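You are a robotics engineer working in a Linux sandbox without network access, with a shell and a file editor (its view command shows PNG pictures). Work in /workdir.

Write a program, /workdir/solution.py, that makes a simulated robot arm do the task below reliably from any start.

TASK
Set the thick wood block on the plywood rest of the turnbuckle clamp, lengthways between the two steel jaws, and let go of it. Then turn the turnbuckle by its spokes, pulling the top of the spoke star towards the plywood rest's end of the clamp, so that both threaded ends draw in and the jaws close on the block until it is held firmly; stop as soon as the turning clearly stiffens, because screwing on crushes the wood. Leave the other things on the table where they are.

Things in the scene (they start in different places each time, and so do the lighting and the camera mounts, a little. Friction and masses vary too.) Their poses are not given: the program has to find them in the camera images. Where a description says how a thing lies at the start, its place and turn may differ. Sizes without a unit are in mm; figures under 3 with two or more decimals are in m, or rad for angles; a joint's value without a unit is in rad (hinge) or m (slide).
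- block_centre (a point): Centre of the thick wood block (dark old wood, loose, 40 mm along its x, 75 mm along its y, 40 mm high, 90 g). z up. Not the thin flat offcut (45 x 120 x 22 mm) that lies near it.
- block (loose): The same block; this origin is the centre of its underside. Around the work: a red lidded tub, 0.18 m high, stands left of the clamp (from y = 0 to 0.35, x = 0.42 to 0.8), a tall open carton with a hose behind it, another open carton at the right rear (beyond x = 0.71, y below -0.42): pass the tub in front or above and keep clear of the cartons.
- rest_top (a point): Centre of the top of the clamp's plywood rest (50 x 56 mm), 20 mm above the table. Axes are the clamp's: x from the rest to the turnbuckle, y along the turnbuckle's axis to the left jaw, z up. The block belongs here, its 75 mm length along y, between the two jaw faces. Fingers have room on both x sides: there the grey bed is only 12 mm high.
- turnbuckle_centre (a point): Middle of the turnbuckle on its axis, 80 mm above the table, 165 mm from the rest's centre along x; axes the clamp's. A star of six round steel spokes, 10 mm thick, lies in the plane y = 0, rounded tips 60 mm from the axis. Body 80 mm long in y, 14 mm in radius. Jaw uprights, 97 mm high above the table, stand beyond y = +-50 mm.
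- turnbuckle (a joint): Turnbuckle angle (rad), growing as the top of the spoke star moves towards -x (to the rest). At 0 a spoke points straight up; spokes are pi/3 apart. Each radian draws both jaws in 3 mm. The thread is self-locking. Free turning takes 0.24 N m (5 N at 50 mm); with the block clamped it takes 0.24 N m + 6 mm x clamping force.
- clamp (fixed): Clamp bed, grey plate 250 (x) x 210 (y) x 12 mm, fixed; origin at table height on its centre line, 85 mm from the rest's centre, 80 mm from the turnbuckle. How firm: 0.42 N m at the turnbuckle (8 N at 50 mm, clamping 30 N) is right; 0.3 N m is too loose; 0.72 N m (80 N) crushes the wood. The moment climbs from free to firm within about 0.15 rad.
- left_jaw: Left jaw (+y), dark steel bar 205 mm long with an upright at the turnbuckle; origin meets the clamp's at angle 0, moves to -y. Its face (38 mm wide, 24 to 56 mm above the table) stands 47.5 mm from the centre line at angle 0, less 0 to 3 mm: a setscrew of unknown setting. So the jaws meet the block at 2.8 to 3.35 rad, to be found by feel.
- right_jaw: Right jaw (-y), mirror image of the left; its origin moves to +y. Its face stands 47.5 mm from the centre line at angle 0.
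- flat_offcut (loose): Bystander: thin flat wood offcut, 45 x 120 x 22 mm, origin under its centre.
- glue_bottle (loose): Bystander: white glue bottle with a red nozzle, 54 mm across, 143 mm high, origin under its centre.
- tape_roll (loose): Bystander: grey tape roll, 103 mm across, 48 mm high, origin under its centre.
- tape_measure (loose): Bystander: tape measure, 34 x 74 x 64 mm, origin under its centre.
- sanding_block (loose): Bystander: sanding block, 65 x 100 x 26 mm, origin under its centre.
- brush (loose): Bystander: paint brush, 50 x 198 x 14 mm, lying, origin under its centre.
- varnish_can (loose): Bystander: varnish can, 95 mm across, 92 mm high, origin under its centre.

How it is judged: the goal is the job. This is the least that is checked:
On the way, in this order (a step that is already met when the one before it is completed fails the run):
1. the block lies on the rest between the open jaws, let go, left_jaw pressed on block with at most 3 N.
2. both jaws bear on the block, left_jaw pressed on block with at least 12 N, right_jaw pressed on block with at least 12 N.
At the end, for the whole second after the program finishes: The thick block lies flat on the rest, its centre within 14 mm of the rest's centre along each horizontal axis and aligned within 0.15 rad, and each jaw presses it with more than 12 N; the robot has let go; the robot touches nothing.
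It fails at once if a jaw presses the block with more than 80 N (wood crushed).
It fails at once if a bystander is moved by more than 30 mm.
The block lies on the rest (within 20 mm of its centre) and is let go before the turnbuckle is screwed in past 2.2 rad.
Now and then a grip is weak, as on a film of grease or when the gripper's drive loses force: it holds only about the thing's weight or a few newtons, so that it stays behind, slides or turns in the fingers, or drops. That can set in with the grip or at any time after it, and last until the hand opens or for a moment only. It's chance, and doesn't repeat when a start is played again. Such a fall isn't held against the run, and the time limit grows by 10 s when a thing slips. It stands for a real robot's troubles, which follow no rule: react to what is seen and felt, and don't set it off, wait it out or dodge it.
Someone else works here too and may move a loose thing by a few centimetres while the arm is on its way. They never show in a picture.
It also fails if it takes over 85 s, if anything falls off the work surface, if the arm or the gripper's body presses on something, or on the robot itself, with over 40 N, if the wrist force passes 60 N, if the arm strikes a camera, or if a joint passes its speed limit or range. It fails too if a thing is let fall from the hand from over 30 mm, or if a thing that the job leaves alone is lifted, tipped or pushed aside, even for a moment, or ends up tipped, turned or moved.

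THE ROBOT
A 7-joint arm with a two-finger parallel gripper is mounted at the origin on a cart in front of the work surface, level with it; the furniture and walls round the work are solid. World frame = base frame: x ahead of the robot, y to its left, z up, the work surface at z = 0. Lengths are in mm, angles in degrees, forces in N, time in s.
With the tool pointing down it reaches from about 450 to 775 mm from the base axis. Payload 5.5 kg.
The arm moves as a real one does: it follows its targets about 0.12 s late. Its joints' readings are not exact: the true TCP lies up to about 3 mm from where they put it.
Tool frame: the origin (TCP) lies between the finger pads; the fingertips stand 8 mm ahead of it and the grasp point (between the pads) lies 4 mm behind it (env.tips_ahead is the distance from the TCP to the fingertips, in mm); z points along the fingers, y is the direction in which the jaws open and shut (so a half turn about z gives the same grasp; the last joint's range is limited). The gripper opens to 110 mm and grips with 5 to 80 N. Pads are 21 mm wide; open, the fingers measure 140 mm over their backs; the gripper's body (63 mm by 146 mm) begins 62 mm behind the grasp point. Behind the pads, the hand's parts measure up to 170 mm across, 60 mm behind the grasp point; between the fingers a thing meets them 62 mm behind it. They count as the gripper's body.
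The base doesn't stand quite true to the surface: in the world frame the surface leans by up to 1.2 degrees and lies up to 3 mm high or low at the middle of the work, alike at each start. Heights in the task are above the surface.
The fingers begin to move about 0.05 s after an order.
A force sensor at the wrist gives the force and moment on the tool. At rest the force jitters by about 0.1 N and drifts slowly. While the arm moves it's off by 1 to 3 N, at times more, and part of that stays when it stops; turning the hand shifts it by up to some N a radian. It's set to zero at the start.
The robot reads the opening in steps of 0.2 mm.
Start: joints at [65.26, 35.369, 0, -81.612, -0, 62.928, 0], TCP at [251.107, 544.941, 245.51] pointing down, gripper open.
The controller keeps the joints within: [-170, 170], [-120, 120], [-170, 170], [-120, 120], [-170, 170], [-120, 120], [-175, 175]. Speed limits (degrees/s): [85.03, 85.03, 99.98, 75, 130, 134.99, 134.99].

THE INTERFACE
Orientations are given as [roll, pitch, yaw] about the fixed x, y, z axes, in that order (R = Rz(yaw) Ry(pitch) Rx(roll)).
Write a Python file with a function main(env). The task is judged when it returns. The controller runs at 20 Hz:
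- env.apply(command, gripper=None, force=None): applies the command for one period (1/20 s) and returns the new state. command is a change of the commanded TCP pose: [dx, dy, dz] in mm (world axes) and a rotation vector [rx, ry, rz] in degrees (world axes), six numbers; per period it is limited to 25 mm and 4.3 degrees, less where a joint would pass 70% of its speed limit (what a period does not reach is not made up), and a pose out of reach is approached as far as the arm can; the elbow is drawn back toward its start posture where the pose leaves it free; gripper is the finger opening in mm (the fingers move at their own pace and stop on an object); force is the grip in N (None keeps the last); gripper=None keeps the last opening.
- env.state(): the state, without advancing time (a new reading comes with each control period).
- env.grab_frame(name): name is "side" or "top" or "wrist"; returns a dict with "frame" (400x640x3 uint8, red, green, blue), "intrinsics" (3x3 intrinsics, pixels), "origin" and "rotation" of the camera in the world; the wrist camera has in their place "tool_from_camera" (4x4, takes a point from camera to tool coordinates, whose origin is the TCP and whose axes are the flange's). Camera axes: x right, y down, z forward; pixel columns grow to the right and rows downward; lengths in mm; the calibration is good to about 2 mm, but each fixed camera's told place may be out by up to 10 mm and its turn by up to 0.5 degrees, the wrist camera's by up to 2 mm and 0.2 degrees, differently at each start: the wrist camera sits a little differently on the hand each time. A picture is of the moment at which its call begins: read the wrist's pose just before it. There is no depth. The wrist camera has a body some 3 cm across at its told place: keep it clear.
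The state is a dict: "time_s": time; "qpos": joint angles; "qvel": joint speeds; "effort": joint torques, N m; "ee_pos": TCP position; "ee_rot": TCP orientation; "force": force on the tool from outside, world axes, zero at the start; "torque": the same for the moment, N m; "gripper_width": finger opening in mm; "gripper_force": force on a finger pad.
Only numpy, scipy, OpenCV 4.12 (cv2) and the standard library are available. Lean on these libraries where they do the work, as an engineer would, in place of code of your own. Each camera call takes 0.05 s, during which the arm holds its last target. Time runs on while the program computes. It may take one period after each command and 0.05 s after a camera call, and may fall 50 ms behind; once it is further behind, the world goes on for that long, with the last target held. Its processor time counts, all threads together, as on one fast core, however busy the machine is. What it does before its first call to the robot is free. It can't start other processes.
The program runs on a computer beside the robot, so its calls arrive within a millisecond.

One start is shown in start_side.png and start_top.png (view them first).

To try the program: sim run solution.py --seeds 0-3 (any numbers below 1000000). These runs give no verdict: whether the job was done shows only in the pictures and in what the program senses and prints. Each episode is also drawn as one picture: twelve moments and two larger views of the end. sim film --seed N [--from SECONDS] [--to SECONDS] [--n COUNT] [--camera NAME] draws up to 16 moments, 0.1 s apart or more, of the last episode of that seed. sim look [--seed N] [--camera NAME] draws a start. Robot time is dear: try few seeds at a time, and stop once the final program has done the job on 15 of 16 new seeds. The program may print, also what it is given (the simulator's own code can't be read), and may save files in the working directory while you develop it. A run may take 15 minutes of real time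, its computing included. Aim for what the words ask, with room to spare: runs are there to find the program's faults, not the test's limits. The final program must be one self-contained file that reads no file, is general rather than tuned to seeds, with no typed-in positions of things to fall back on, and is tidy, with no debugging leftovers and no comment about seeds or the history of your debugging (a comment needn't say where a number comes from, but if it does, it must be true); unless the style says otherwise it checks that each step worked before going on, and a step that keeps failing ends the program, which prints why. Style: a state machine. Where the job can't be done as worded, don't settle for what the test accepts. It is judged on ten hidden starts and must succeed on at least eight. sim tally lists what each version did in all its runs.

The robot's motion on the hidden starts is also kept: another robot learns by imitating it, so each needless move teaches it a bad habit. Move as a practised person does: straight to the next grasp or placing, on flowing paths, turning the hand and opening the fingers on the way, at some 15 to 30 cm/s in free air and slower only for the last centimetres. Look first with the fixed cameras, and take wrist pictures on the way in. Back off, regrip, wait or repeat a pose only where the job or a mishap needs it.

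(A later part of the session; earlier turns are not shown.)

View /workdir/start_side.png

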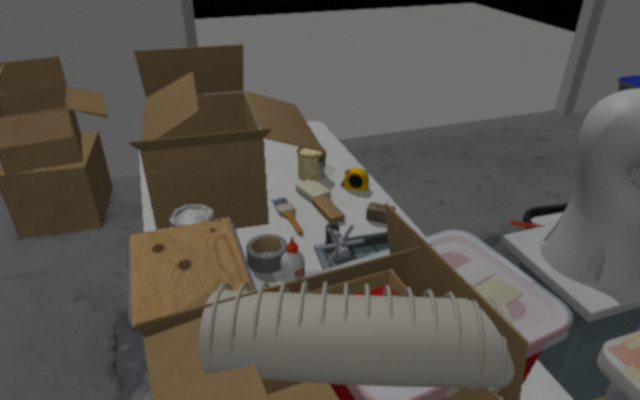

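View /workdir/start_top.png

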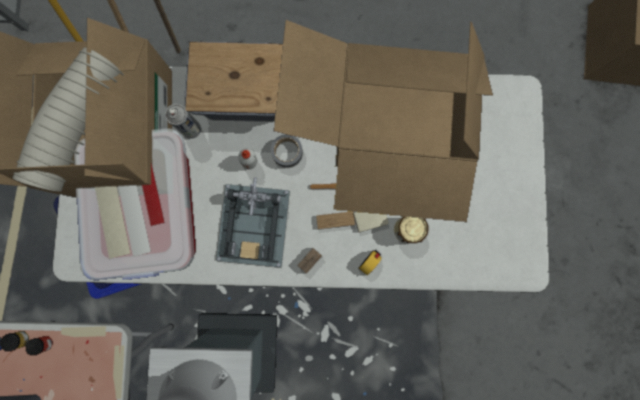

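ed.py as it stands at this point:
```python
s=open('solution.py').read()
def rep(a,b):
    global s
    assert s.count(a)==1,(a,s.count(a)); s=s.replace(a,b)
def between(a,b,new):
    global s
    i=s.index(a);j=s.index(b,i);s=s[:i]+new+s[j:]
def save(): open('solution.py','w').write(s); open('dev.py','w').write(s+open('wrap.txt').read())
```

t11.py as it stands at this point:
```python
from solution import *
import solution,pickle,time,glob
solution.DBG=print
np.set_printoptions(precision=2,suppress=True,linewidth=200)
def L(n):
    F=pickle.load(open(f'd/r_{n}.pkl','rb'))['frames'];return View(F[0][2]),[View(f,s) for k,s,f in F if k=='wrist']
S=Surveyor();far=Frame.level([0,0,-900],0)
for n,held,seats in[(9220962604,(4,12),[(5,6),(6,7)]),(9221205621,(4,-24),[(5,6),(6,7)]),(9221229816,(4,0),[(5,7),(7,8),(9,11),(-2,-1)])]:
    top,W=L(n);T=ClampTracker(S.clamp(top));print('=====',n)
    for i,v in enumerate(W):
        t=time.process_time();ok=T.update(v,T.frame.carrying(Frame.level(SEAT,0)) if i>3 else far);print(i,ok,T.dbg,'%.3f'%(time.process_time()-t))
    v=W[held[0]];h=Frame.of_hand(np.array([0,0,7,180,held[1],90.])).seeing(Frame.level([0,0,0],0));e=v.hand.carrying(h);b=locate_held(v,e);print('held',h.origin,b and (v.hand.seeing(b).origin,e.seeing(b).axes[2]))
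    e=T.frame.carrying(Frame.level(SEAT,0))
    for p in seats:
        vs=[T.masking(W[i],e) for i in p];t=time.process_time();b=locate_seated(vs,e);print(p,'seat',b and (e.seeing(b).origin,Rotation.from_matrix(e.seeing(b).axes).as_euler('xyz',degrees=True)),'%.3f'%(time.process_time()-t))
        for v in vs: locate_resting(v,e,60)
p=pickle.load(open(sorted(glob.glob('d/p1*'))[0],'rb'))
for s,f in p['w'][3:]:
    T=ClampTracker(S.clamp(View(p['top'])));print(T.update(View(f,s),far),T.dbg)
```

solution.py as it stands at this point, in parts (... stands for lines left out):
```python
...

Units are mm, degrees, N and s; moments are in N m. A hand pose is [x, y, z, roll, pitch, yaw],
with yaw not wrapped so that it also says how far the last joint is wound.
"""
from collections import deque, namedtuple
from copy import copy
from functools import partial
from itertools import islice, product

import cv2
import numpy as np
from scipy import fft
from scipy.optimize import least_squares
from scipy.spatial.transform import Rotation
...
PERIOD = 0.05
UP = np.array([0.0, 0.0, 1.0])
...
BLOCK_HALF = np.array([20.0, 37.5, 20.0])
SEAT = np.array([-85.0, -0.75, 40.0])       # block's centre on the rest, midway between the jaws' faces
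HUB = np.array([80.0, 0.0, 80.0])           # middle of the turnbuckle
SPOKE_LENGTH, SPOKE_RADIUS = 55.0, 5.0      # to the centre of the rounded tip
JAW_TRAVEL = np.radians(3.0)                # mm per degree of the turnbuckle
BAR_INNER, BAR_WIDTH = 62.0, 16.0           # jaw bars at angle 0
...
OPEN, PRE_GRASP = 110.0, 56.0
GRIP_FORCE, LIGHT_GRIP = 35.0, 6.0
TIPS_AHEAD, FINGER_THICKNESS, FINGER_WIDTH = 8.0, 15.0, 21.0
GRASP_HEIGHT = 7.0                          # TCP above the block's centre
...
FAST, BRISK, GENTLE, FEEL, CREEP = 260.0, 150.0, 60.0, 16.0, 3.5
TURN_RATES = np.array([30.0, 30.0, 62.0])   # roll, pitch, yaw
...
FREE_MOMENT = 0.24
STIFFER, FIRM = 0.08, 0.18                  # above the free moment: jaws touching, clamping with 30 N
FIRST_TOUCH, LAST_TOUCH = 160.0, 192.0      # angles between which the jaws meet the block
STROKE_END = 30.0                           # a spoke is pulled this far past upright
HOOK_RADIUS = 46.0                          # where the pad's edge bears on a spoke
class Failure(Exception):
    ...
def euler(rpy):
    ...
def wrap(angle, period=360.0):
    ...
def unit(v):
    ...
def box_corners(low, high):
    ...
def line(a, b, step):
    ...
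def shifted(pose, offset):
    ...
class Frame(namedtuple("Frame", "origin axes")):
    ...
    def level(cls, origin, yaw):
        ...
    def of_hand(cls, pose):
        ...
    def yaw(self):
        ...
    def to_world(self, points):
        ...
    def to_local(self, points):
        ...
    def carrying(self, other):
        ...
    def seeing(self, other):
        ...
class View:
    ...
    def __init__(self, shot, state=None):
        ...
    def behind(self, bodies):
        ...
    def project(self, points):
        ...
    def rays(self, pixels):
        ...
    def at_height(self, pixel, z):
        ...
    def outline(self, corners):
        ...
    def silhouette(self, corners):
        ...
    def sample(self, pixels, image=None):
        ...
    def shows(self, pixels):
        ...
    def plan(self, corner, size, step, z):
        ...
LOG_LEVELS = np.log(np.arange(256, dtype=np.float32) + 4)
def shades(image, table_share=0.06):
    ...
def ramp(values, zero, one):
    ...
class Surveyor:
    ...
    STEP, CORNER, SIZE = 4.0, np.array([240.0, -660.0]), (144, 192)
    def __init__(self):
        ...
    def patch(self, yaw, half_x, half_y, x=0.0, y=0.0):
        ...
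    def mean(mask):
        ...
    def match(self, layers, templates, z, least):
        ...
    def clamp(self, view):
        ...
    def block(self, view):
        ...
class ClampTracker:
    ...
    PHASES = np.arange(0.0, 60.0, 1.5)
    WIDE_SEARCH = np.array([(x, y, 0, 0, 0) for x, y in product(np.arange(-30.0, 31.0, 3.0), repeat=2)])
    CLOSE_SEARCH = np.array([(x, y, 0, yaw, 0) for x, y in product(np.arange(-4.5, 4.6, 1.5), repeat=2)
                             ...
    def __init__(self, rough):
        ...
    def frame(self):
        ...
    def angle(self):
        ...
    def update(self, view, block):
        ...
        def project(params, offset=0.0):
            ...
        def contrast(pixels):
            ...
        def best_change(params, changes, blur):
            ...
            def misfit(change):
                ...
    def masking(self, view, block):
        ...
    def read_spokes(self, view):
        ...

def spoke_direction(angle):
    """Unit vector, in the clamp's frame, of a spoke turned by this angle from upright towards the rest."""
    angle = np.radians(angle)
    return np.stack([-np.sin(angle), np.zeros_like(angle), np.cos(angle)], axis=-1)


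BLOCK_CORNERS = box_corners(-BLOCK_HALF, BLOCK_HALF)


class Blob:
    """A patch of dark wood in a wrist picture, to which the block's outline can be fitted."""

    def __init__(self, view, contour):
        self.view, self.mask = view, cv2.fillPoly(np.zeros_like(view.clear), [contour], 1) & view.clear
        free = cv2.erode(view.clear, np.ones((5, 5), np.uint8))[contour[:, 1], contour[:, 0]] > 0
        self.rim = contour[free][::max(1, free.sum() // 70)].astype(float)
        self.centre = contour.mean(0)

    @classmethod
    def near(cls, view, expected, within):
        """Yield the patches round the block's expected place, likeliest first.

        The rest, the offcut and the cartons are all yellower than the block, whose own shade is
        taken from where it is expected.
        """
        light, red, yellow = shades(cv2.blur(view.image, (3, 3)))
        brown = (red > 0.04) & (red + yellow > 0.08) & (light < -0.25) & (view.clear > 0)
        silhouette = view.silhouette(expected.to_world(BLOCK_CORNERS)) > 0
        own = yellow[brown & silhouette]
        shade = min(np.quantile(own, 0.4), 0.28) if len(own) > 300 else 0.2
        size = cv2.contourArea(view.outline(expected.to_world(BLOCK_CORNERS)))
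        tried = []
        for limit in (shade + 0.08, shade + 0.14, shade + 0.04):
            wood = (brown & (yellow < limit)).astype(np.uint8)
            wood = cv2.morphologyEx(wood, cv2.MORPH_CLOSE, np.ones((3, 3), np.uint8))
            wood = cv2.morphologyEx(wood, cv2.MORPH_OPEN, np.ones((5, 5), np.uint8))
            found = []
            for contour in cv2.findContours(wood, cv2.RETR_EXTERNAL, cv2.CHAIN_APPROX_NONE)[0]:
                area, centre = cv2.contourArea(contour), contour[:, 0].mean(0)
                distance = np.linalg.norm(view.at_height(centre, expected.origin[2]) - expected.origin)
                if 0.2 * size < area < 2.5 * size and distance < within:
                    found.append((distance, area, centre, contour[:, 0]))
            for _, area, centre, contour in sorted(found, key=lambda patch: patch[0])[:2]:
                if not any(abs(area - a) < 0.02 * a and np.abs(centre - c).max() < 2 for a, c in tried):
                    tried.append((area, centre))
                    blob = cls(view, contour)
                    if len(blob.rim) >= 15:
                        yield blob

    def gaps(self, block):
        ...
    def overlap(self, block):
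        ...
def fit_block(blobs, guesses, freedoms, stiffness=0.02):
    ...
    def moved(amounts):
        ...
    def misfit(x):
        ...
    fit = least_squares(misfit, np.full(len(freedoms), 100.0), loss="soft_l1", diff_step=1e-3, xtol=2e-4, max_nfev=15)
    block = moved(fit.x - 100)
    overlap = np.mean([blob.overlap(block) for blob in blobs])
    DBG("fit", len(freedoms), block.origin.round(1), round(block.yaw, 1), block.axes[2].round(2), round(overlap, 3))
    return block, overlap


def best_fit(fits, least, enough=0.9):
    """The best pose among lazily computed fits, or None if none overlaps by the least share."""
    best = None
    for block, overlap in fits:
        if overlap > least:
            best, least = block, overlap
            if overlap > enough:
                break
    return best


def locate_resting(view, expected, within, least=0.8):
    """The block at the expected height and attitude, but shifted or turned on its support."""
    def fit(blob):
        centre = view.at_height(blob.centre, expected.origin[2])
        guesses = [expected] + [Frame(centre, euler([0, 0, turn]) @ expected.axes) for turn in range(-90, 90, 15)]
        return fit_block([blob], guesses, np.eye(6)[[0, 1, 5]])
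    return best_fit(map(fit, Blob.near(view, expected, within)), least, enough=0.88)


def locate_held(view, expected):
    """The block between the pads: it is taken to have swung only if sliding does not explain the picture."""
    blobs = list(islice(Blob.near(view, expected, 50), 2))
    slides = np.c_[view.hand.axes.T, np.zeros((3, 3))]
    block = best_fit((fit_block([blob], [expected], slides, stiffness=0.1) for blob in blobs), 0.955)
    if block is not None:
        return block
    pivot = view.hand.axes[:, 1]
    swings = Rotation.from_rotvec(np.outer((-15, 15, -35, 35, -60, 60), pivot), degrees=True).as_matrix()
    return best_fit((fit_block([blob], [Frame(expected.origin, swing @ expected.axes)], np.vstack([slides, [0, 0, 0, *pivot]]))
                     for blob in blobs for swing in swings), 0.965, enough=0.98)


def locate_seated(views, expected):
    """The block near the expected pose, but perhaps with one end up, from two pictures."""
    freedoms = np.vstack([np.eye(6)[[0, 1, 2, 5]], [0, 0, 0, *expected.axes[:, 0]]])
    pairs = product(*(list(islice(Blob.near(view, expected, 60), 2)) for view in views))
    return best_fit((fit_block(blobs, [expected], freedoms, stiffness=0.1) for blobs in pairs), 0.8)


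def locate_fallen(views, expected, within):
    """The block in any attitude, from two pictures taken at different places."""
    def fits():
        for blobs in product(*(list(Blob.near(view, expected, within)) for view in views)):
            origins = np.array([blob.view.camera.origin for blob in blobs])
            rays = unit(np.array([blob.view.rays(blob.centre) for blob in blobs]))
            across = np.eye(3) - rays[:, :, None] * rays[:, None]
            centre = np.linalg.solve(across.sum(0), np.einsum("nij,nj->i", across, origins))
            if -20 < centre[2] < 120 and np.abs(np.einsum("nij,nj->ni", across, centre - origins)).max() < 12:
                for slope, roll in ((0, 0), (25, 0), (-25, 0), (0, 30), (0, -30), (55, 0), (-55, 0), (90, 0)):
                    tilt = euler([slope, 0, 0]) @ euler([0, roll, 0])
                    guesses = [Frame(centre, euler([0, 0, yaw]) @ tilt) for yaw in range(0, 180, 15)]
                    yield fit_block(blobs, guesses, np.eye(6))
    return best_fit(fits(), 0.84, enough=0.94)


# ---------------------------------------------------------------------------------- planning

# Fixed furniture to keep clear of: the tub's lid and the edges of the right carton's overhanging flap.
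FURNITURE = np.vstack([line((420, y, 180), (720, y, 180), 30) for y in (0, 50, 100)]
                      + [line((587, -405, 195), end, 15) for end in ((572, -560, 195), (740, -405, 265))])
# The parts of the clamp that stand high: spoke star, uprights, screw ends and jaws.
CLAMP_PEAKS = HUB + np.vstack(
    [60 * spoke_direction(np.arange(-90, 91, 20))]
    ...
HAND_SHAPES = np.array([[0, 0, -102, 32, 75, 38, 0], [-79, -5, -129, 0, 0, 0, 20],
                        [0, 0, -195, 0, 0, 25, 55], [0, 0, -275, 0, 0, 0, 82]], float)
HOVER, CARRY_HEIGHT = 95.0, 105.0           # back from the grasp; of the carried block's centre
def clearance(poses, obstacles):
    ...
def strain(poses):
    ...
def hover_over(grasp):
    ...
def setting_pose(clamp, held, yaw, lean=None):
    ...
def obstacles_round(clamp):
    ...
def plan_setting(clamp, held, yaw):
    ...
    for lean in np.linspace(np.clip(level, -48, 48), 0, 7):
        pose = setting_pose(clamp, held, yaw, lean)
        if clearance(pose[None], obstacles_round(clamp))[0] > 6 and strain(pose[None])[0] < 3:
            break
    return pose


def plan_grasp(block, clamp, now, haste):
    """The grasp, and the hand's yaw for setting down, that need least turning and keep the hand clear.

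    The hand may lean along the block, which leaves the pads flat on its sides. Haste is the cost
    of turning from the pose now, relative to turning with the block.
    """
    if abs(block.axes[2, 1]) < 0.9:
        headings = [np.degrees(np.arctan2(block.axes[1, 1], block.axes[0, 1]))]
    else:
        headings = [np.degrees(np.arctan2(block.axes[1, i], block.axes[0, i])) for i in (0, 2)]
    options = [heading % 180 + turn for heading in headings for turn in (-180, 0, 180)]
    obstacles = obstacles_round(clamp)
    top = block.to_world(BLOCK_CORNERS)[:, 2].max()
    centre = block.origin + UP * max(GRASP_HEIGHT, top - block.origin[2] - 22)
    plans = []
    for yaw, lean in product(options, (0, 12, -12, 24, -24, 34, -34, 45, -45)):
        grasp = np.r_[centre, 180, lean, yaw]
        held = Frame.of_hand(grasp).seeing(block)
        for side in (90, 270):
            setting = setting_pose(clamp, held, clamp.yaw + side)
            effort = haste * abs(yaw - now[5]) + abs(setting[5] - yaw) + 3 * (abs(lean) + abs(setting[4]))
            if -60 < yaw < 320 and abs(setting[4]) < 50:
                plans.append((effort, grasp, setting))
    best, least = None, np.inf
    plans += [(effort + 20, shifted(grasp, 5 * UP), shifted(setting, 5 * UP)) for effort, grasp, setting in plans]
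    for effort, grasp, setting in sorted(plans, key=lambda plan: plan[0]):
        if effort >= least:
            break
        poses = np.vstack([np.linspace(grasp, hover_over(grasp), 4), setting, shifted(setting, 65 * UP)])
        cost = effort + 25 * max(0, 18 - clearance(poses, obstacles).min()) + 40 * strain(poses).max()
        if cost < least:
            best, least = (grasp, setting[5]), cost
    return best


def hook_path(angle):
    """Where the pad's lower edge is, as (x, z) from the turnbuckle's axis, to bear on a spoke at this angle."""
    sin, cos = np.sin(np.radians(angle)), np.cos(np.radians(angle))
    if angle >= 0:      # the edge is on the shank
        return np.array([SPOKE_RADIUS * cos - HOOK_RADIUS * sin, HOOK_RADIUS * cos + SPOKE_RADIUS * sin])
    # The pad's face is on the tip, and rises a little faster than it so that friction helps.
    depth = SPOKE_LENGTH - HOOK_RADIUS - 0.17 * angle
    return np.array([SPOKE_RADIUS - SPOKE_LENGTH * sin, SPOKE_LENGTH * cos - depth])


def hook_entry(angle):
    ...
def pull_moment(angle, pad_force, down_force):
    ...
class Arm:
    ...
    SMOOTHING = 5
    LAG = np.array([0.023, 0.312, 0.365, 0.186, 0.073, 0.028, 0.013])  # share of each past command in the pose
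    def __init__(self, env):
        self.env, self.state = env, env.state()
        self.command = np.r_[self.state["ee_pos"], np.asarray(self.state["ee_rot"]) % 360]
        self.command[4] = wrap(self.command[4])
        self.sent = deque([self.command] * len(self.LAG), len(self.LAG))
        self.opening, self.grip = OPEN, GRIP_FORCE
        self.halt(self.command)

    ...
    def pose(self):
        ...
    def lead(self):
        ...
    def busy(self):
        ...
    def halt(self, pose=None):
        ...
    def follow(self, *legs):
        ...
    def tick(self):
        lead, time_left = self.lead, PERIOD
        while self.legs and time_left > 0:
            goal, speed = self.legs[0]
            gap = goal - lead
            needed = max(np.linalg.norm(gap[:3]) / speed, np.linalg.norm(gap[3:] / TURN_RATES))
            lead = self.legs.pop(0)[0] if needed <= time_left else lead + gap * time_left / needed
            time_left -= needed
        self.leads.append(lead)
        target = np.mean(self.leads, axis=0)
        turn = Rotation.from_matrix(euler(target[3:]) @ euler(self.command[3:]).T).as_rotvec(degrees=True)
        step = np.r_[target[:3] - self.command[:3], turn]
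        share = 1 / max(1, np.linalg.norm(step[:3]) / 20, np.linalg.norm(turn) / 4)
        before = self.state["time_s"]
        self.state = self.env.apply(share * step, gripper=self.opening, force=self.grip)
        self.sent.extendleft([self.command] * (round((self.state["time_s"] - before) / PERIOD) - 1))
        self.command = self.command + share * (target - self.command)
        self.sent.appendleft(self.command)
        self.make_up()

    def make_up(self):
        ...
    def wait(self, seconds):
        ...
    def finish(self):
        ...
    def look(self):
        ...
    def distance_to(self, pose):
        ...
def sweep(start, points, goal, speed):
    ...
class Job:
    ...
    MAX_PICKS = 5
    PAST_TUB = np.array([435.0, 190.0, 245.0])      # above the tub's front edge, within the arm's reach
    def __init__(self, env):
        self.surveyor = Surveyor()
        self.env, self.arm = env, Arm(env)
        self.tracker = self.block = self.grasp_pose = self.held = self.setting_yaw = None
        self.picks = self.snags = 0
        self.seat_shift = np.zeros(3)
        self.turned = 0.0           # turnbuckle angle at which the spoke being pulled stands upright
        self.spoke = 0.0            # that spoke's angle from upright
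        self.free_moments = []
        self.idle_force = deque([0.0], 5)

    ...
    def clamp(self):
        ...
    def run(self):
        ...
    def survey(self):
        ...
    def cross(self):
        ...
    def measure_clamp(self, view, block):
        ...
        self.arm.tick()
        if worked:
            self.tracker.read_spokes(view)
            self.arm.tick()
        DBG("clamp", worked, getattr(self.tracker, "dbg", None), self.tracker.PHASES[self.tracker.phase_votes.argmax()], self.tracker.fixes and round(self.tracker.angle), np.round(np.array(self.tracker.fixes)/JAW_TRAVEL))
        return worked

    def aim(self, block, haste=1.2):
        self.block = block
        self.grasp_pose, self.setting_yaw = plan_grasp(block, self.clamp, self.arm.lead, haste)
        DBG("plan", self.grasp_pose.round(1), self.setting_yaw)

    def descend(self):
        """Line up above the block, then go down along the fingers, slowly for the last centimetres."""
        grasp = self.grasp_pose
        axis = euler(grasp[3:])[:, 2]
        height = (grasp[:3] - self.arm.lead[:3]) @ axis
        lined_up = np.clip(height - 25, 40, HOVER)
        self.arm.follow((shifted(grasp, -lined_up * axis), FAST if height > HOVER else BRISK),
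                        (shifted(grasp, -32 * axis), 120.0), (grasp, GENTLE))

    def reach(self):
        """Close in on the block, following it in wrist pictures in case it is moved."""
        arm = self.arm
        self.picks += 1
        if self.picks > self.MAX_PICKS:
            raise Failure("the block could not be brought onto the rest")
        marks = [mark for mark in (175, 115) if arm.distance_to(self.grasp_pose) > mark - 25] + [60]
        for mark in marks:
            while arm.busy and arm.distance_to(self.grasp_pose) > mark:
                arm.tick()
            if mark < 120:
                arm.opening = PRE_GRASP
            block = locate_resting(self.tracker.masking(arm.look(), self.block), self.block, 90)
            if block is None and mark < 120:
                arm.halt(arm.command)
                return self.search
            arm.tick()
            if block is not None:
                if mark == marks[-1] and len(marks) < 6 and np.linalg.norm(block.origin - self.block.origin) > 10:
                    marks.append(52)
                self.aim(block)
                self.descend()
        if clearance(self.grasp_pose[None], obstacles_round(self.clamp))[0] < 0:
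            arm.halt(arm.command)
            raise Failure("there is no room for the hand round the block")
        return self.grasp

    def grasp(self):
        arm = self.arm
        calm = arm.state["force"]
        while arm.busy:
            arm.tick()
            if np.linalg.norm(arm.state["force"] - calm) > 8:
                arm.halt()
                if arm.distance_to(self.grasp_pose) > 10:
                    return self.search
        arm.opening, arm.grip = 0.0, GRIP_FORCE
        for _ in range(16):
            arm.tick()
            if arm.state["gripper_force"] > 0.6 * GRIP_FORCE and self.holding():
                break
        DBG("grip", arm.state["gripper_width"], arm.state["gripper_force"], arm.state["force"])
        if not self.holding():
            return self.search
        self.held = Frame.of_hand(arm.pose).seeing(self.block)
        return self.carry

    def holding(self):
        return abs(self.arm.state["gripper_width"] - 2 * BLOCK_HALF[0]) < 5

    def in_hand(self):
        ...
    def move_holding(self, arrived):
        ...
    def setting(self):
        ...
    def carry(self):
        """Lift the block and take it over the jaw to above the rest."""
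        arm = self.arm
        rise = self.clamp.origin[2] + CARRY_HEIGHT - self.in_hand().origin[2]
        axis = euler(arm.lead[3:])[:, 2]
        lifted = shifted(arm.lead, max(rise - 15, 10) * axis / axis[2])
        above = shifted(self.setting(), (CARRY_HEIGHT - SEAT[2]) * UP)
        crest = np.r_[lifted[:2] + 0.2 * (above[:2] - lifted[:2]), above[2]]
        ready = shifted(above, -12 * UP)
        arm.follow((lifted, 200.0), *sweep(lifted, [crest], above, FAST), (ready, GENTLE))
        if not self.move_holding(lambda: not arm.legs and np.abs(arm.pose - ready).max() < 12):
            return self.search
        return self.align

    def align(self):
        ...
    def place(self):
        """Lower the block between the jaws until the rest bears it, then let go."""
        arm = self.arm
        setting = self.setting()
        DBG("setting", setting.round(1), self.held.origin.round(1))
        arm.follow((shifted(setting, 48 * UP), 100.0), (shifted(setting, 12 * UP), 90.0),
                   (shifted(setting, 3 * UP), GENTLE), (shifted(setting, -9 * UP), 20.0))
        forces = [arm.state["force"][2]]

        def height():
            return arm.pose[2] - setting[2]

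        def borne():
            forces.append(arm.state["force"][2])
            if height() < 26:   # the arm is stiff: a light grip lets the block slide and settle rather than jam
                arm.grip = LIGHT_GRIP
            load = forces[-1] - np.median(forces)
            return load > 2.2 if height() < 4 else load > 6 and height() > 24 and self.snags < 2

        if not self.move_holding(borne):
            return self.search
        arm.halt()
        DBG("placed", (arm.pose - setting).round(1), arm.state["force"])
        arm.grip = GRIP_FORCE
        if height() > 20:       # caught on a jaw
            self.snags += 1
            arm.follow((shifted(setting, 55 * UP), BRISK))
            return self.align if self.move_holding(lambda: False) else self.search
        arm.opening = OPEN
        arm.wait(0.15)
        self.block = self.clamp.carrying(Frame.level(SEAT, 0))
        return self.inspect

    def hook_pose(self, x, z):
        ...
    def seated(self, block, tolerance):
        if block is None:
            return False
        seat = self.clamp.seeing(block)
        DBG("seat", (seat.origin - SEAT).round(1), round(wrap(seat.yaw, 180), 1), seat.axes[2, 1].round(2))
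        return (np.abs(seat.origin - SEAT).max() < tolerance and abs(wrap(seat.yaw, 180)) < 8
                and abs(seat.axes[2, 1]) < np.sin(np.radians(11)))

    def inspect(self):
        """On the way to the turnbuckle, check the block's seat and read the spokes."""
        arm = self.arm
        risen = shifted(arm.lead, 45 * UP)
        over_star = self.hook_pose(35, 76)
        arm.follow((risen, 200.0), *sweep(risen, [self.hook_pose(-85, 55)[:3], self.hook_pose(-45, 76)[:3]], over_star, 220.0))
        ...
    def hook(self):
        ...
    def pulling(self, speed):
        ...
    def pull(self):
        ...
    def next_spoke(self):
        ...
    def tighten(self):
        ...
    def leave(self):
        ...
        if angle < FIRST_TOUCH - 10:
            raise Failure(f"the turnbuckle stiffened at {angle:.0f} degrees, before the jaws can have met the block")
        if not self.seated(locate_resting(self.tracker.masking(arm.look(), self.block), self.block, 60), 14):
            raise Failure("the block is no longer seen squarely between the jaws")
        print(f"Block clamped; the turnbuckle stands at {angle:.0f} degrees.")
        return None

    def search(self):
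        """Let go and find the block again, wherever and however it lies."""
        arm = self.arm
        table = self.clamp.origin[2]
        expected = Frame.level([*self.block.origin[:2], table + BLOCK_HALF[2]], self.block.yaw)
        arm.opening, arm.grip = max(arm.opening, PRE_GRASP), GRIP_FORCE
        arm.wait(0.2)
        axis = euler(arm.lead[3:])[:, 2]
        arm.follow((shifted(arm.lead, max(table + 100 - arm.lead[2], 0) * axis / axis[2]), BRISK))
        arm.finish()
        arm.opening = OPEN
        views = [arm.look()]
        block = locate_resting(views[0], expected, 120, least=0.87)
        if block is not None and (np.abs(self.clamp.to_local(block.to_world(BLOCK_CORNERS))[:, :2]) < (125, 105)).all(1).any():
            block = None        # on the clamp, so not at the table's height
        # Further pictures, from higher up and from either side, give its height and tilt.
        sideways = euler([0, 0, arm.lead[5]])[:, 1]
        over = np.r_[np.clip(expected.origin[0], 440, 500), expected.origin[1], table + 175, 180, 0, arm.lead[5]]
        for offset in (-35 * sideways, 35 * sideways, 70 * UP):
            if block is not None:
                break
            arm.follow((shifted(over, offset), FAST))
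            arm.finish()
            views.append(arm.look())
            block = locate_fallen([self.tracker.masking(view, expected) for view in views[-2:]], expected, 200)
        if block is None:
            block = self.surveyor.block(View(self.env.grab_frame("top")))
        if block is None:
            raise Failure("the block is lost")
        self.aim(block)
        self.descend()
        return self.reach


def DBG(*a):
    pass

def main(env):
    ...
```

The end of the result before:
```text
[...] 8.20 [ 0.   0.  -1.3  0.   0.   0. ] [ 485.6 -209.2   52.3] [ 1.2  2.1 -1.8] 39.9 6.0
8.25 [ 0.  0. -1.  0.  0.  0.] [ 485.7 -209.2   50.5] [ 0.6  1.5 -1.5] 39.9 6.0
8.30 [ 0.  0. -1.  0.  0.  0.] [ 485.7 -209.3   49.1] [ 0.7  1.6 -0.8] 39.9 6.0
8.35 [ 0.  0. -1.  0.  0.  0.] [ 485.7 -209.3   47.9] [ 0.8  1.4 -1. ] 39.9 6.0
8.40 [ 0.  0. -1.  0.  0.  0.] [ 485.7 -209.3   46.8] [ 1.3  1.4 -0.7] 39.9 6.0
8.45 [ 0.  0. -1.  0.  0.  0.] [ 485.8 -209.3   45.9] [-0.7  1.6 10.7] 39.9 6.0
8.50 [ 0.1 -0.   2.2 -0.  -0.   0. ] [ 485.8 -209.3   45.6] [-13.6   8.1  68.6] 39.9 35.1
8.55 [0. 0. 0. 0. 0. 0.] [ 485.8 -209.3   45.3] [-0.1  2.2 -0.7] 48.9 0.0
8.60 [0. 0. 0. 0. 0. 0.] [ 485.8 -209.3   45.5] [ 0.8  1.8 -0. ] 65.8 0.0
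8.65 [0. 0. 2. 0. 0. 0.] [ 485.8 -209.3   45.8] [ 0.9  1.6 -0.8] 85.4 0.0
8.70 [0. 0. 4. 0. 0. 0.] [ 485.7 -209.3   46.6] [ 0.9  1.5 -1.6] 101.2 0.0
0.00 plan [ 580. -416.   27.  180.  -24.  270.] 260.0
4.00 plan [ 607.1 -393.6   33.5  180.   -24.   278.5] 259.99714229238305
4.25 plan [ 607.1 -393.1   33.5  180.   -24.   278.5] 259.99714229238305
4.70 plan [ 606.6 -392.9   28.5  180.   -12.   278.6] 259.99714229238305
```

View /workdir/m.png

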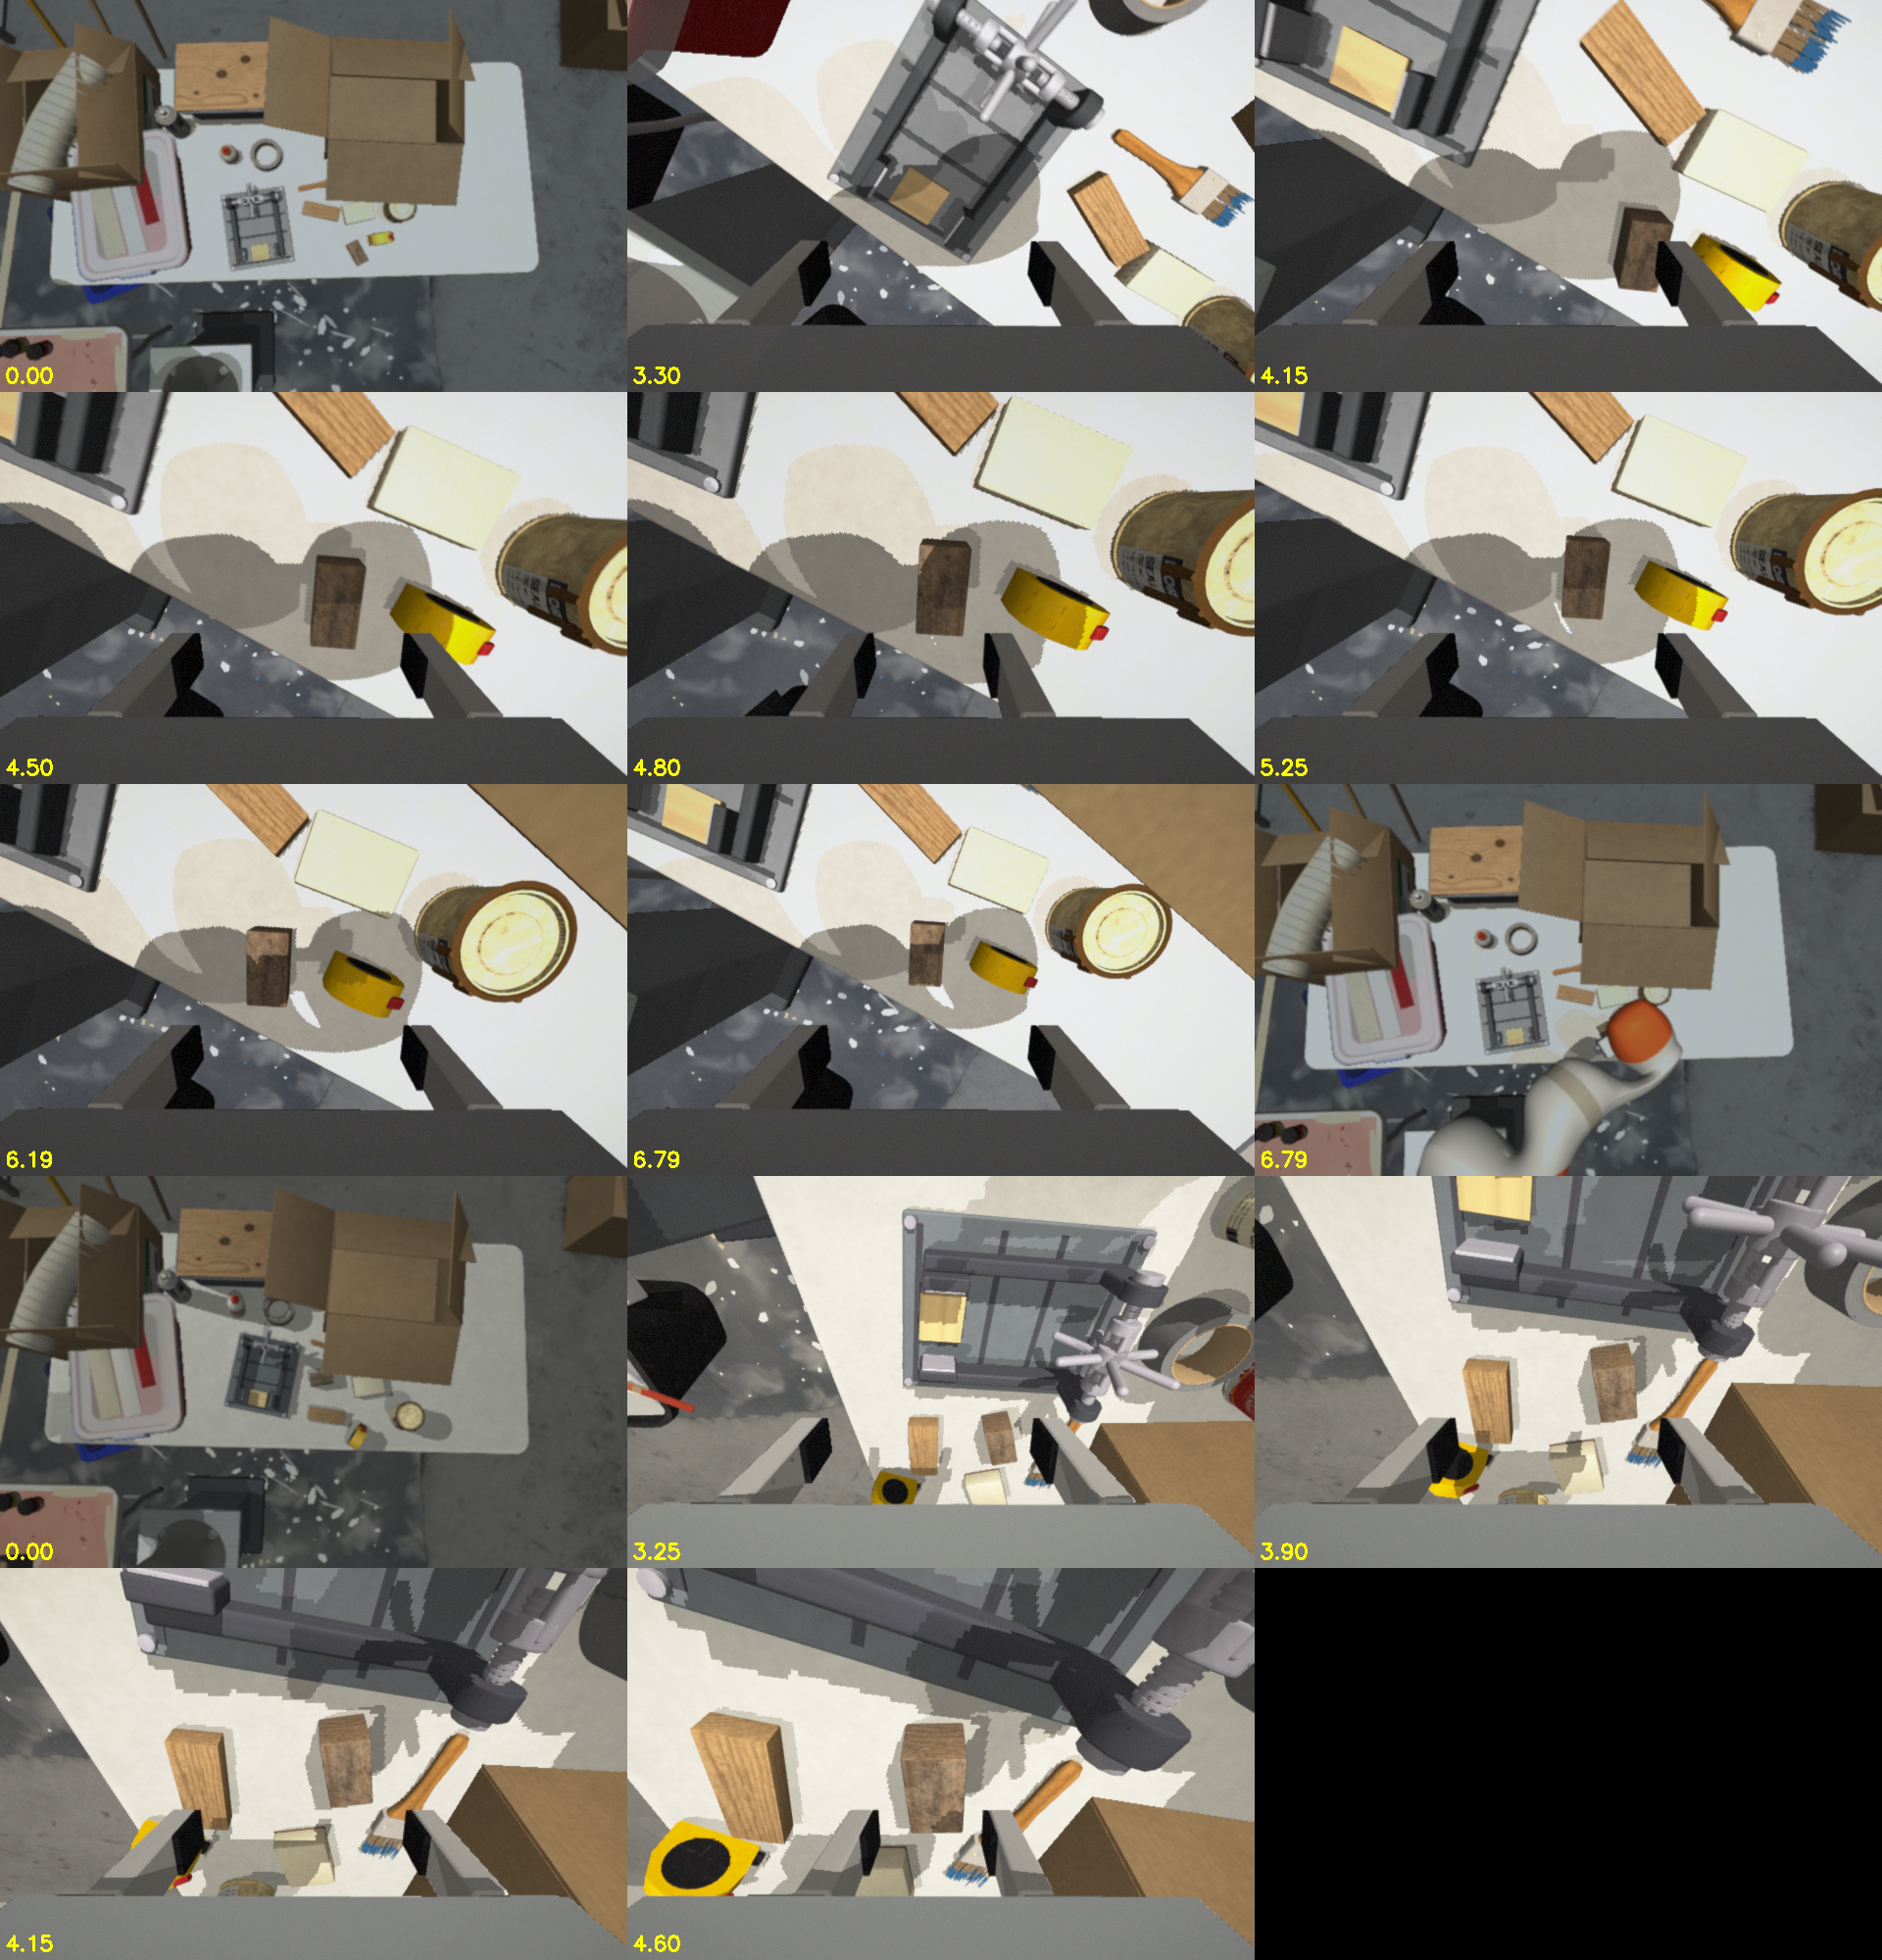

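```bash
cd /workdir; python3 - <<'E'
from ed import *
between('        The rest, the offcut and the cartons','            wood = cv2.morphologyEx(wood, cv2.MORPH_CLOSE','''        Shadows on the table are less brown than the block, and the rest, the offcut and the cartons
        are yellower. By how much depends on the light, so several limits are tried.
        """
        light, red, yellow = shades(cv2.blur(view.image, (3, 3)))
        brownness = np.minimum(2 * red, red + yellow) * ((light < -0.25) & (view.clear > 0))
        inside = view.silhouette(expected.to_world(BLOCK_CORNERS)) > 0
        size = cv2.contourArea(view.outline(expected.to_world(BLOCK_CORNERS)))
        tried = []
        for margin, floor in product((0.08, 0.14), (0.08, 0.2, 0.3)):
            brown = brownness > floor
            own = yellow[brown & inside]
            shade = np.clip(np.quantile(own, 0.4), 0.1, 0.3) if len(own) > 300 else 0.22
            wood = (brown & (yellow < shade + margin)).astype(np.uint8)
''')
rep('''def best_fit(fits, least, enough=0.9):''','''def best_fit(fits, least, enough=0.93):''')
rep('''    return best_fit(map(fit, Blob.near(view, expected, within)), least, enough=0.88)''','''    return best_fit(map(fit, islice(Blob.near(view, expected, within), 5)), least)''')
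rep('blobs = list(islice(Blob.near(view, expected, 50), 2))','blobs = list(islice(Blob.near(view, expected, 50), 3))')
rep('for blob in blobs), 0.955)','for blob in blobs), 0.955, enough=0.97)')
rep('''    pairs = product(*(list(islice(Blob.near(view, expected, 60), 2)) for view in views))
    return best_fit((fit_block(blobs, [expected], freedoms, stiffness=0.1) for blobs in pairs), 0.8)
''','''    blobs = [max(Blob.near(view, expected, 60), key=lambda blob: blob.overlap(expected), default=None) for view in views]
    blobs = [blob for blob in blobs if blob is not None]
    return best_fit([fit_block(blobs, [expected], freedoms, stiffness=0.1)], 0.8) if blobs else None
''')
between('def locate_fallen(','# ---------------------------------------------------------------------------------- planning','''def locate_fallen(views, expected, within):
    """The block in any attitude, from two pictures taken at different places."""
    candidates = []
    for blobs in product(*(list(Blob.near(view, expected, within)) for view in views)):
        origins = np.array([blob.view.camera.origin for blob in blobs])
        rays = unit(np.array([blob.view.rays(blob.centre) for blob in blobs]))
        across = np.eye(3) - rays[:, :, None] * rays[:, None]
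        centre = np.linalg.solve(across.sum(0), np.einsum("nij,nj->i", across, origins))
        if -20 < centre[2] < 120 and np.abs(np.einsum("nij,nj->ni", across, centre - origins)).max() < 12:
            guesses = [[Frame(centre, turn @ tilt) for turn in TURNS] for tilt in TILTS]
            rough = max(min(blob.overlap(guess) for blob in blobs) for guess in guesses[0])
            candidates.append((rough, blobs, guesses))
    candidates.sort(key=lambda candidate: -candidate[0])
    return best_fit((fit_block(blobs, starts, np.eye(6)) for _, blobs, guesses in candidates[:2] for starts in guesses),
                    0.86, enough=0.955)


''')
rep('''Frame(centre, euler([0, 0, turn]) @ expected.axes) for turn in range(-90, 90, 15)]''','''Frame(centre, turn @ expected.axes) for turn in TURNS]''')
rep('''BLOCK_CORNERS = box_corners(-BLOCK_HALF, BLOCK_HALF)
''','''BLOCK_CORNERS = box_corners(-BLOCK_HALF, BLOCK_HALF)
# First guesses at how the block lies.
TURNS = euler([(0, 0, yaw) for yaw in range(-90, 90, 15)])
TILTS = euler([(0, 0, 0), (25, 0, 0), (-25, 0, 0), (0, 30, 0), (0, -30, 0), (55, 0, 0), (-55, 0, 0), (90, 0, 0)])
''')
between('def plan_grasp(','def hook_path(','''def held_by(hand_pose, block):
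    """The block in the hand's frame, once the pads have squared it up and centred it."""
    seen = Frame.of_hand(hand_pose).seeing(block)
    length, across = unit(seen.axes[:, 1] * (1, 0, 1)), np.array([0.0, 1.0, 0.0])
    return Frame(seen.origin * (1, 0, 1), np.c_[across, length, np.cross(across, length)])


Grip = namedtuple("Grip", "yaw lean cant lift side")


def plan_grasp(block, clamp, now, haste, earlier=None):
    """The grip that needs least turning and keeps the hand clear: (grip, hand pose, room in mm).

    The hand may lean along the block, which leaves the pads flat on its sides, and if need be cant
    sideways or grip higher. The grip's side is the hand's yaw against the clamp when setting down.
    Haste is the cost of turning from the pose now, relative to turning with the block. An earlier
    grip is kept if it is still good.
    """
    directions = (1,) if abs(block.axes[2, 1]) < 0.9 else (0, 2)
    headings = [np.degrees(np.arctan2(block.axes[1, i], block.axes[0, i])) for i in directions]
    obstacles = obstacles_round(clamp)
    top = block.to_world(BLOCK_CORNERS)[:, 2].max()
    height = max(block.origin[2] + GRASP_HEIGHT, top - 22)

    def effort(grip):
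        return (haste * abs(grip.yaw - now[5]) + abs(clamp.yaw + grip.side - grip.yaw)
                + 6 * abs(grip.lean) + 16 * abs(grip.cant) + 4 * grip.lift)

    def appraise(grip):
        grasp = np.r_[block.origin[:2], height + grip.lift, 180 + grip.cant, grip.lean, grip.yaw]
        setting = setting_pose(clamp, held_by(grasp, block), clamp.yaw + grip.side)
        hover = hover_over(grasp)
        arriving = shifted(hover, 0.25 * (clamp.to_world(SEAT + 160 * UP) - hover[:3]))
        poses = np.vstack([np.linspace(grasp, hover, 4), arriving, setting])
        room, strained = clearance(poses, obstacles).min(), strain(poses).max() + max(0, abs(setting[4]) - 48)
        trouble = 25 * max(0, 16 - room) + 100 * max(0, 4 - room) + 40 * strained
        return trouble + 3 * abs(abs(setting[4]) - abs(grip.lean)), (grip, grasp, room)

    if earlier is not None:
        yaw = earlier.yaw + min((wrap(heading - earlier.yaw, 180.0) for heading in headings), key=abs)
        trouble, plan = appraise(earlier._replace(yaw=yaw))
        if trouble < 200:
            return plan
    yaws = [yaw for heading in headings for yaw in heading % 180 + np.array([-180, 0, 180]) if -60 < yaw < 320]
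    grips = starmap(Grip, product(yaws, (0, 12, -12, 24, -24, 34, -34, 45, -45), (0, 12, -12), (0, 5), (90, 270)))
    best, least = None, np.inf
    for grip in sorted(grips, key=effort):
        if effort(grip) >= least:
            break
        trouble, plan = appraise(grip)
        if effort(grip) + trouble < least:
            best, least = plan, effort(grip) + trouble
    return best


''')
rep('import islice, product','import islice, product, starmap')
between('    def aim(self','    def descend(','''    @property
    def setting_yaw(self):
        return self.clamp.yaw + self.grip.side

    def aim(self, block, haste=1.2):
        self.block = block
        self.grip, self.grasp_pose, self.room = plan_grasp(block, self.clamp, self.arm.lead, haste, self.grip)
        DBG("plan", self.grasp_pose.round(1), self.grip.side, round(self.room))

''')
rep('self.grasp_pose = self.held = self.setting_yaw = None','self.grip = self.grasp_pose = self.room = self.held = None')
rep('if clearance(self.grasp_pose[None], obstacles_round(self.clamp))[0] < 0:','if self.room < -2:')
s=open('/dev/null').read() or None
import ed
ed.s=ed.s.replace('arm.grip','arm.squeeze').replace('self.opening, self.grip','self.opening, self.squeeze').replace('force=self.grip','force=self.squeeze')
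rep('''        arm.opening, arm.squeeze = 0.0, GRIP_FORCE
''','''        # A block that must roll to fit the pads is gripped lightly until it is off its support.
        square = np.abs(Frame.of_hand(arm.pose).seeing(self.block).axes[1]).max() > np.cos(np.radians(6))
        arm.opening, arm.squeeze = 0.0, GRIP_FORCE if square else 1.5 * LIGHT_GRIP
''')
rep('> 0.6 * GRIP_FORCE and','> 0.6 * arm.squeeze and')
rep('self.held = Frame.of_hand(arm.pose).seeing(self.block)','self.held = held_by(arm.pose, self.block)')
rep('''        return abs(self.arm.state["gripper_width"] - 2 * BLOCK_HALF[0]) < 5''','''        return 35 < self.arm.state["gripper_width"] < 53''')
rep('''        if not self.move_holding(lambda: not arm.legs and np.abs(arm.pose - ready).max() < 12):
''','''        off_support = arm.pose[2] + 8
        held = self.move_holding(lambda: arm.pose[2] > off_support)
        arm.squeeze = GRIP_FORCE
        if not (held and self.move_holding(lambda: not arm.legs and np.abs(arm.pose - ready).max() < 12)):
''')
rep('''        arm.squeeze = GRIP_FORCE
        if height() > 20:       # caught on a jaw
''','''        if height() > 20:       # caught on a jaw
''')
rep('''        arm.opening = OPEN
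        arm.wait(0.15)
''','''        arm.opening = OPEN
        arm.wait(0.15)
        arm.squeeze = GRIP_FORCE
''')
rep('''        arm.opening, arm.squeeze = max(arm.opening, PRE_GRASP), GRIP_FORCE
        arm.wait(0.2)
''','''        arm.opening = max(arm.opening, PRE_GRASP)
        arm.wait(0.2)
''')
between('        # Further pictures, from higher up','        self.descend()\n        return self.reach','''        if block is None:
            for pose in self.viewpoints(expected):
                arm.follow((pose, FAST))
                arm.finish()
                views.append(arm.look())
                block = locate_fallen([self.tracker.masking(view, expected) for view in views[-2:]], expected, 200)
                if block is not None:
                    break
            else:
                raise Failure("the block is lost")
        self.grip = None
        self.aim(block)
''')
rep('''    def search(self):''','''    def viewpoints(self, expected):
        """Poses above and to either side of a place, drawn towards the rest as far as the furniture needs."""
        now, seat = self.arm.lead, self.clamp.to_world(SEAT)
        sideways = euler([0, 0, now[5]])[:, 1]
        for place in np.linspace(expected.origin[:2], seat[:2], 6):
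            over = np.r_[max(place[0], 450), place[1], self.clamp.origin[2] + 175, 180, 0, now[5]]
            poses = np.array([shifted(over, offset) for offset in (-35 * sideways, 35 * sideways, 60 * UP)])
            at_fingers = poses - np.r_[70 * UP, 0, 0, 0]
            if clearance(np.vstack([np.linspace(now, poses[0], 4)[1:], poses, at_fingers]), FURNITURE).min() > 15:
                break
        return poses

    def search(self):''')
save()
E
sed -i "s/'STATE','plan')/'STATE','fit')/" wrap.txt; cat solution.py wrap.txt > dev.py
cat > t13.py <<'E'
from solution import *
import solution,pickle,time,glob
solution.DBG=print
np.set_printoptions(precision=1,suppress=True,linewidth=200)
def L(n):
    F=pickle.load(open(f'd/r_{n}.pkl','rb'))['frames'];return [View(f,s) for k,s,f in F if k=='wrist']
W=L(9221677830);e=Frame.level([430,-506,19.5],120)
for v in W[1:7]: t=time.process_time();locate_resting(v,e,90);print('--',time.process_time()-t)
t=time.process_time();locate_fallen(W[4:6],e,200);print(time.process_time()-t)
for cl,bl in [((600,-218,-10),(607,-393,8.5)),((588,-216,-10),(582,-406,0)),((540,-212,12),(598,-394,98)),((592,-220,-6),(550,-446,165)),((580,-204,-4),(610,-366,75)),((612,-92,6),(404,-384,90)),((540,-126,-8),(572,-292,82)),((500,-110,0),(572,-336,22)),((500,-114,4),(520,-428,0)),((544,-178,-12),(555,-450,0)),((544,-178,-12),(560,-440,57))]:
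    C=Frame.level([*cl[:2],0],cl[2]);Bk=Frame.level([*bl[:2],20],bl[2]);t=time.process_time();g,p,r=plan_grasp(Bk,C,np.array([0,0,0,180,0,245]),.25);print(bl,g,round(r),'%.3f'%(time.process_time()-t))
E
python3 t13.py; python3 t11.py | grep -E 'held|seat \(|seat N'
```

```text
fit 3 [ 439.5 -498.5   19.5] 117.5 [0. 0. 1.] 0.926
fit 3 [ 439.4 -500.2   19.5] 118.0 [0. 0. 1.] 0.908
-- 0.0940322440000001
fit 3 [ 439.5 -496.8   19.5] 117.0 [0. 0. 1.] 0.959
-- 0.05723655900000013
fit 3 [ 439.8 -495.7   19.5] 116.9 [0. 0. 1.] 0.962
-- 0.04103995300000007
fit 3 [ 439.9 -495.9   19.5] 116.8 [0. 0. 1.] 0.946
-- 0.04410809899999979
fit 3 [ 440.3 -495.5   19.5] 116.8 [0. 0. 1.] 0.948
-- 0.04145007699999992
fit 3 [ 440.3 -495.9   19.5] 116.7 [0. 0. 1.] 0.937
-- 0.039255851000000064
fit 6 [ 440.  -495.7   19. ] -63.2 [-0. -0.  1.] 0.954
fit 6 [ 440.  -495.7   19. ] -63.2 [-0. -0.  1.] 0.954
fit 6 [ 437.9 -496.8   22.3] -63.5 [ 0.  -0.4  0.9] 0.93
fit 6 [ 440.  -495.7   19. ] -63.2 [-0. -0.  1.] 0.954
fit 6 [ 440.  -495.7   19. ] -153.2 [-1. -0. -0.] 0.954
fit 6 [ 438.7 -496.3   16.7] -63.3 [0.  0.1 1. ] 0.942
fit 6 [ 437.9 -496.8   22.2] -63.5 [ 0.  -0.4  0.9] 0.93
fit 6 [ 436.6 -497.5   16. ] -63.6 [-0.   0.5 -0.9] 0.931
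fit 6 [ 439.4 -495.8   16.2] -63.1 [ 0. -0.  1.] 0.947
fit 6 [ 436.9 -497.3   15.7] -63.9 [0.  0.4 0.9] 0.924
fit 6 [ 440.  -495.6   18.3] -62.8 [ 0.  -0.1  1. ] 0.935
fit 6 [ 439.8 -495.7   17.7] -63.1 [ 0. -0.  1.] 0.936
fit 6 [ 439.7 -495.7   17.2] -63.2 [ 0. -0.  1.] 0.931
fit 6 [ 436.8 -497.2   13.8] -63.7 [0.  0.3 0.9] 0.917
fit 6 [ 438.9 -496.3   14.2] -62.9 [ 0.  -0.8  0.6] 0.899
fit 6 [ 438.1 -496.6   12.3] -62.9 [ 0.   0.8 -0.6] 0.894
0.921746309
(607, -393, 8.5) Grip(yaw=np.float64(278.5), lean=-12, cant=-12, lift=0, side=270) 2 0.445
(582, -406, 0) Grip(yaw=np.float64(270.0), lean=-24, cant=0, lift=0, side=270) 14 0.044
(598, -394, 98) Grip(yaw=np.float64(8.0), lean=-34, cant=0, lift=0, side=90) 22 0.115
(550, -446, 165) Grip(yaw=np.float64(255.0), lean=-34, cant=12, lift=0, side=270) 21 0.219
(610, -366, 75) Grip(yaw=np.float64(165.00000000000003), lean=24, cant=0, lift=5, side=90) 13 0.091
(404, -384, 90) Grip(yaw=np.float64(180.0), lean=0, cant=0, lift=0, side=90) 35 0.004
(572, -292, 82) Grip(yaw=np.float64(172.0), lean=12, cant=-12, lift=0, side=90) 20 0.127
(572, -336, 22) Grip(yaw=np.float64(292.0), lean=0, cant=0, lift=0, side=270) 12 0.023
(520, -428, 0) Grip(yaw=np.float64(270.0), lean=0, cant=12, lift=0, side=270) 20 0.047
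(555, -450, 0) Grip(yaw=np.float64(270.0), lean=-34, cant=0, lift=5, side=270) 8 0.203
(560, -440, 57) Grip(yaw=np.float64(-32.99999999999997), lean=-24, cant=12, lift=0, side=90) 34 0.115
held [ 1.46 -0.    6.85] (array([ 2.61, -0.09,  7.22]), array([-0., -0.,  1.]))
(5, 6) seat (array([ 0.74, -0.15,  0.69]), array([-0.53,  0.  ,  0.01])) 0.098
(6, 7) seat (array([-2.04, -1.45, -4.15]), array([-1.13,  0.  ,  0.33])) 0.106
held [-2.85 -0.    6.39] (array([-1.2 , -0.  ,  7.67]), array([ 0., -0.,  1.]))
(5, 6) seat (array([ 1.14, -3.75,  1.58]), array([-1.52, -0.  , -0.18])) 0.099
(6, 7) seat (array([-5.  ,  3.48, -8.76]), array([ 6.43,  0.23, -4.12])) 0.089
held [ 0. -0.  7.] (array([0.25, 1.85, 6.71]), array([-0.,  0.,  1.]))
(5, 7) seat (array([-0.41,  0.08, -0.68]), array([-0.45,  0.  ,  0.55])) 0.062
(7, 8) seat (array([-1.21,  2.39,  4.4 ]), array([ 4.77, -0.05,  1.27])) 0.039
(9, 11) seat (array([-0.61,  0.14, -0.38]), array([-0.14,  0.  ,  0.22])) 0.050
(-2, -1) seat (array([-2.21, -2.69, 12.73]), array([-27.72,  -0.17,  -0.68])) 0.072
```

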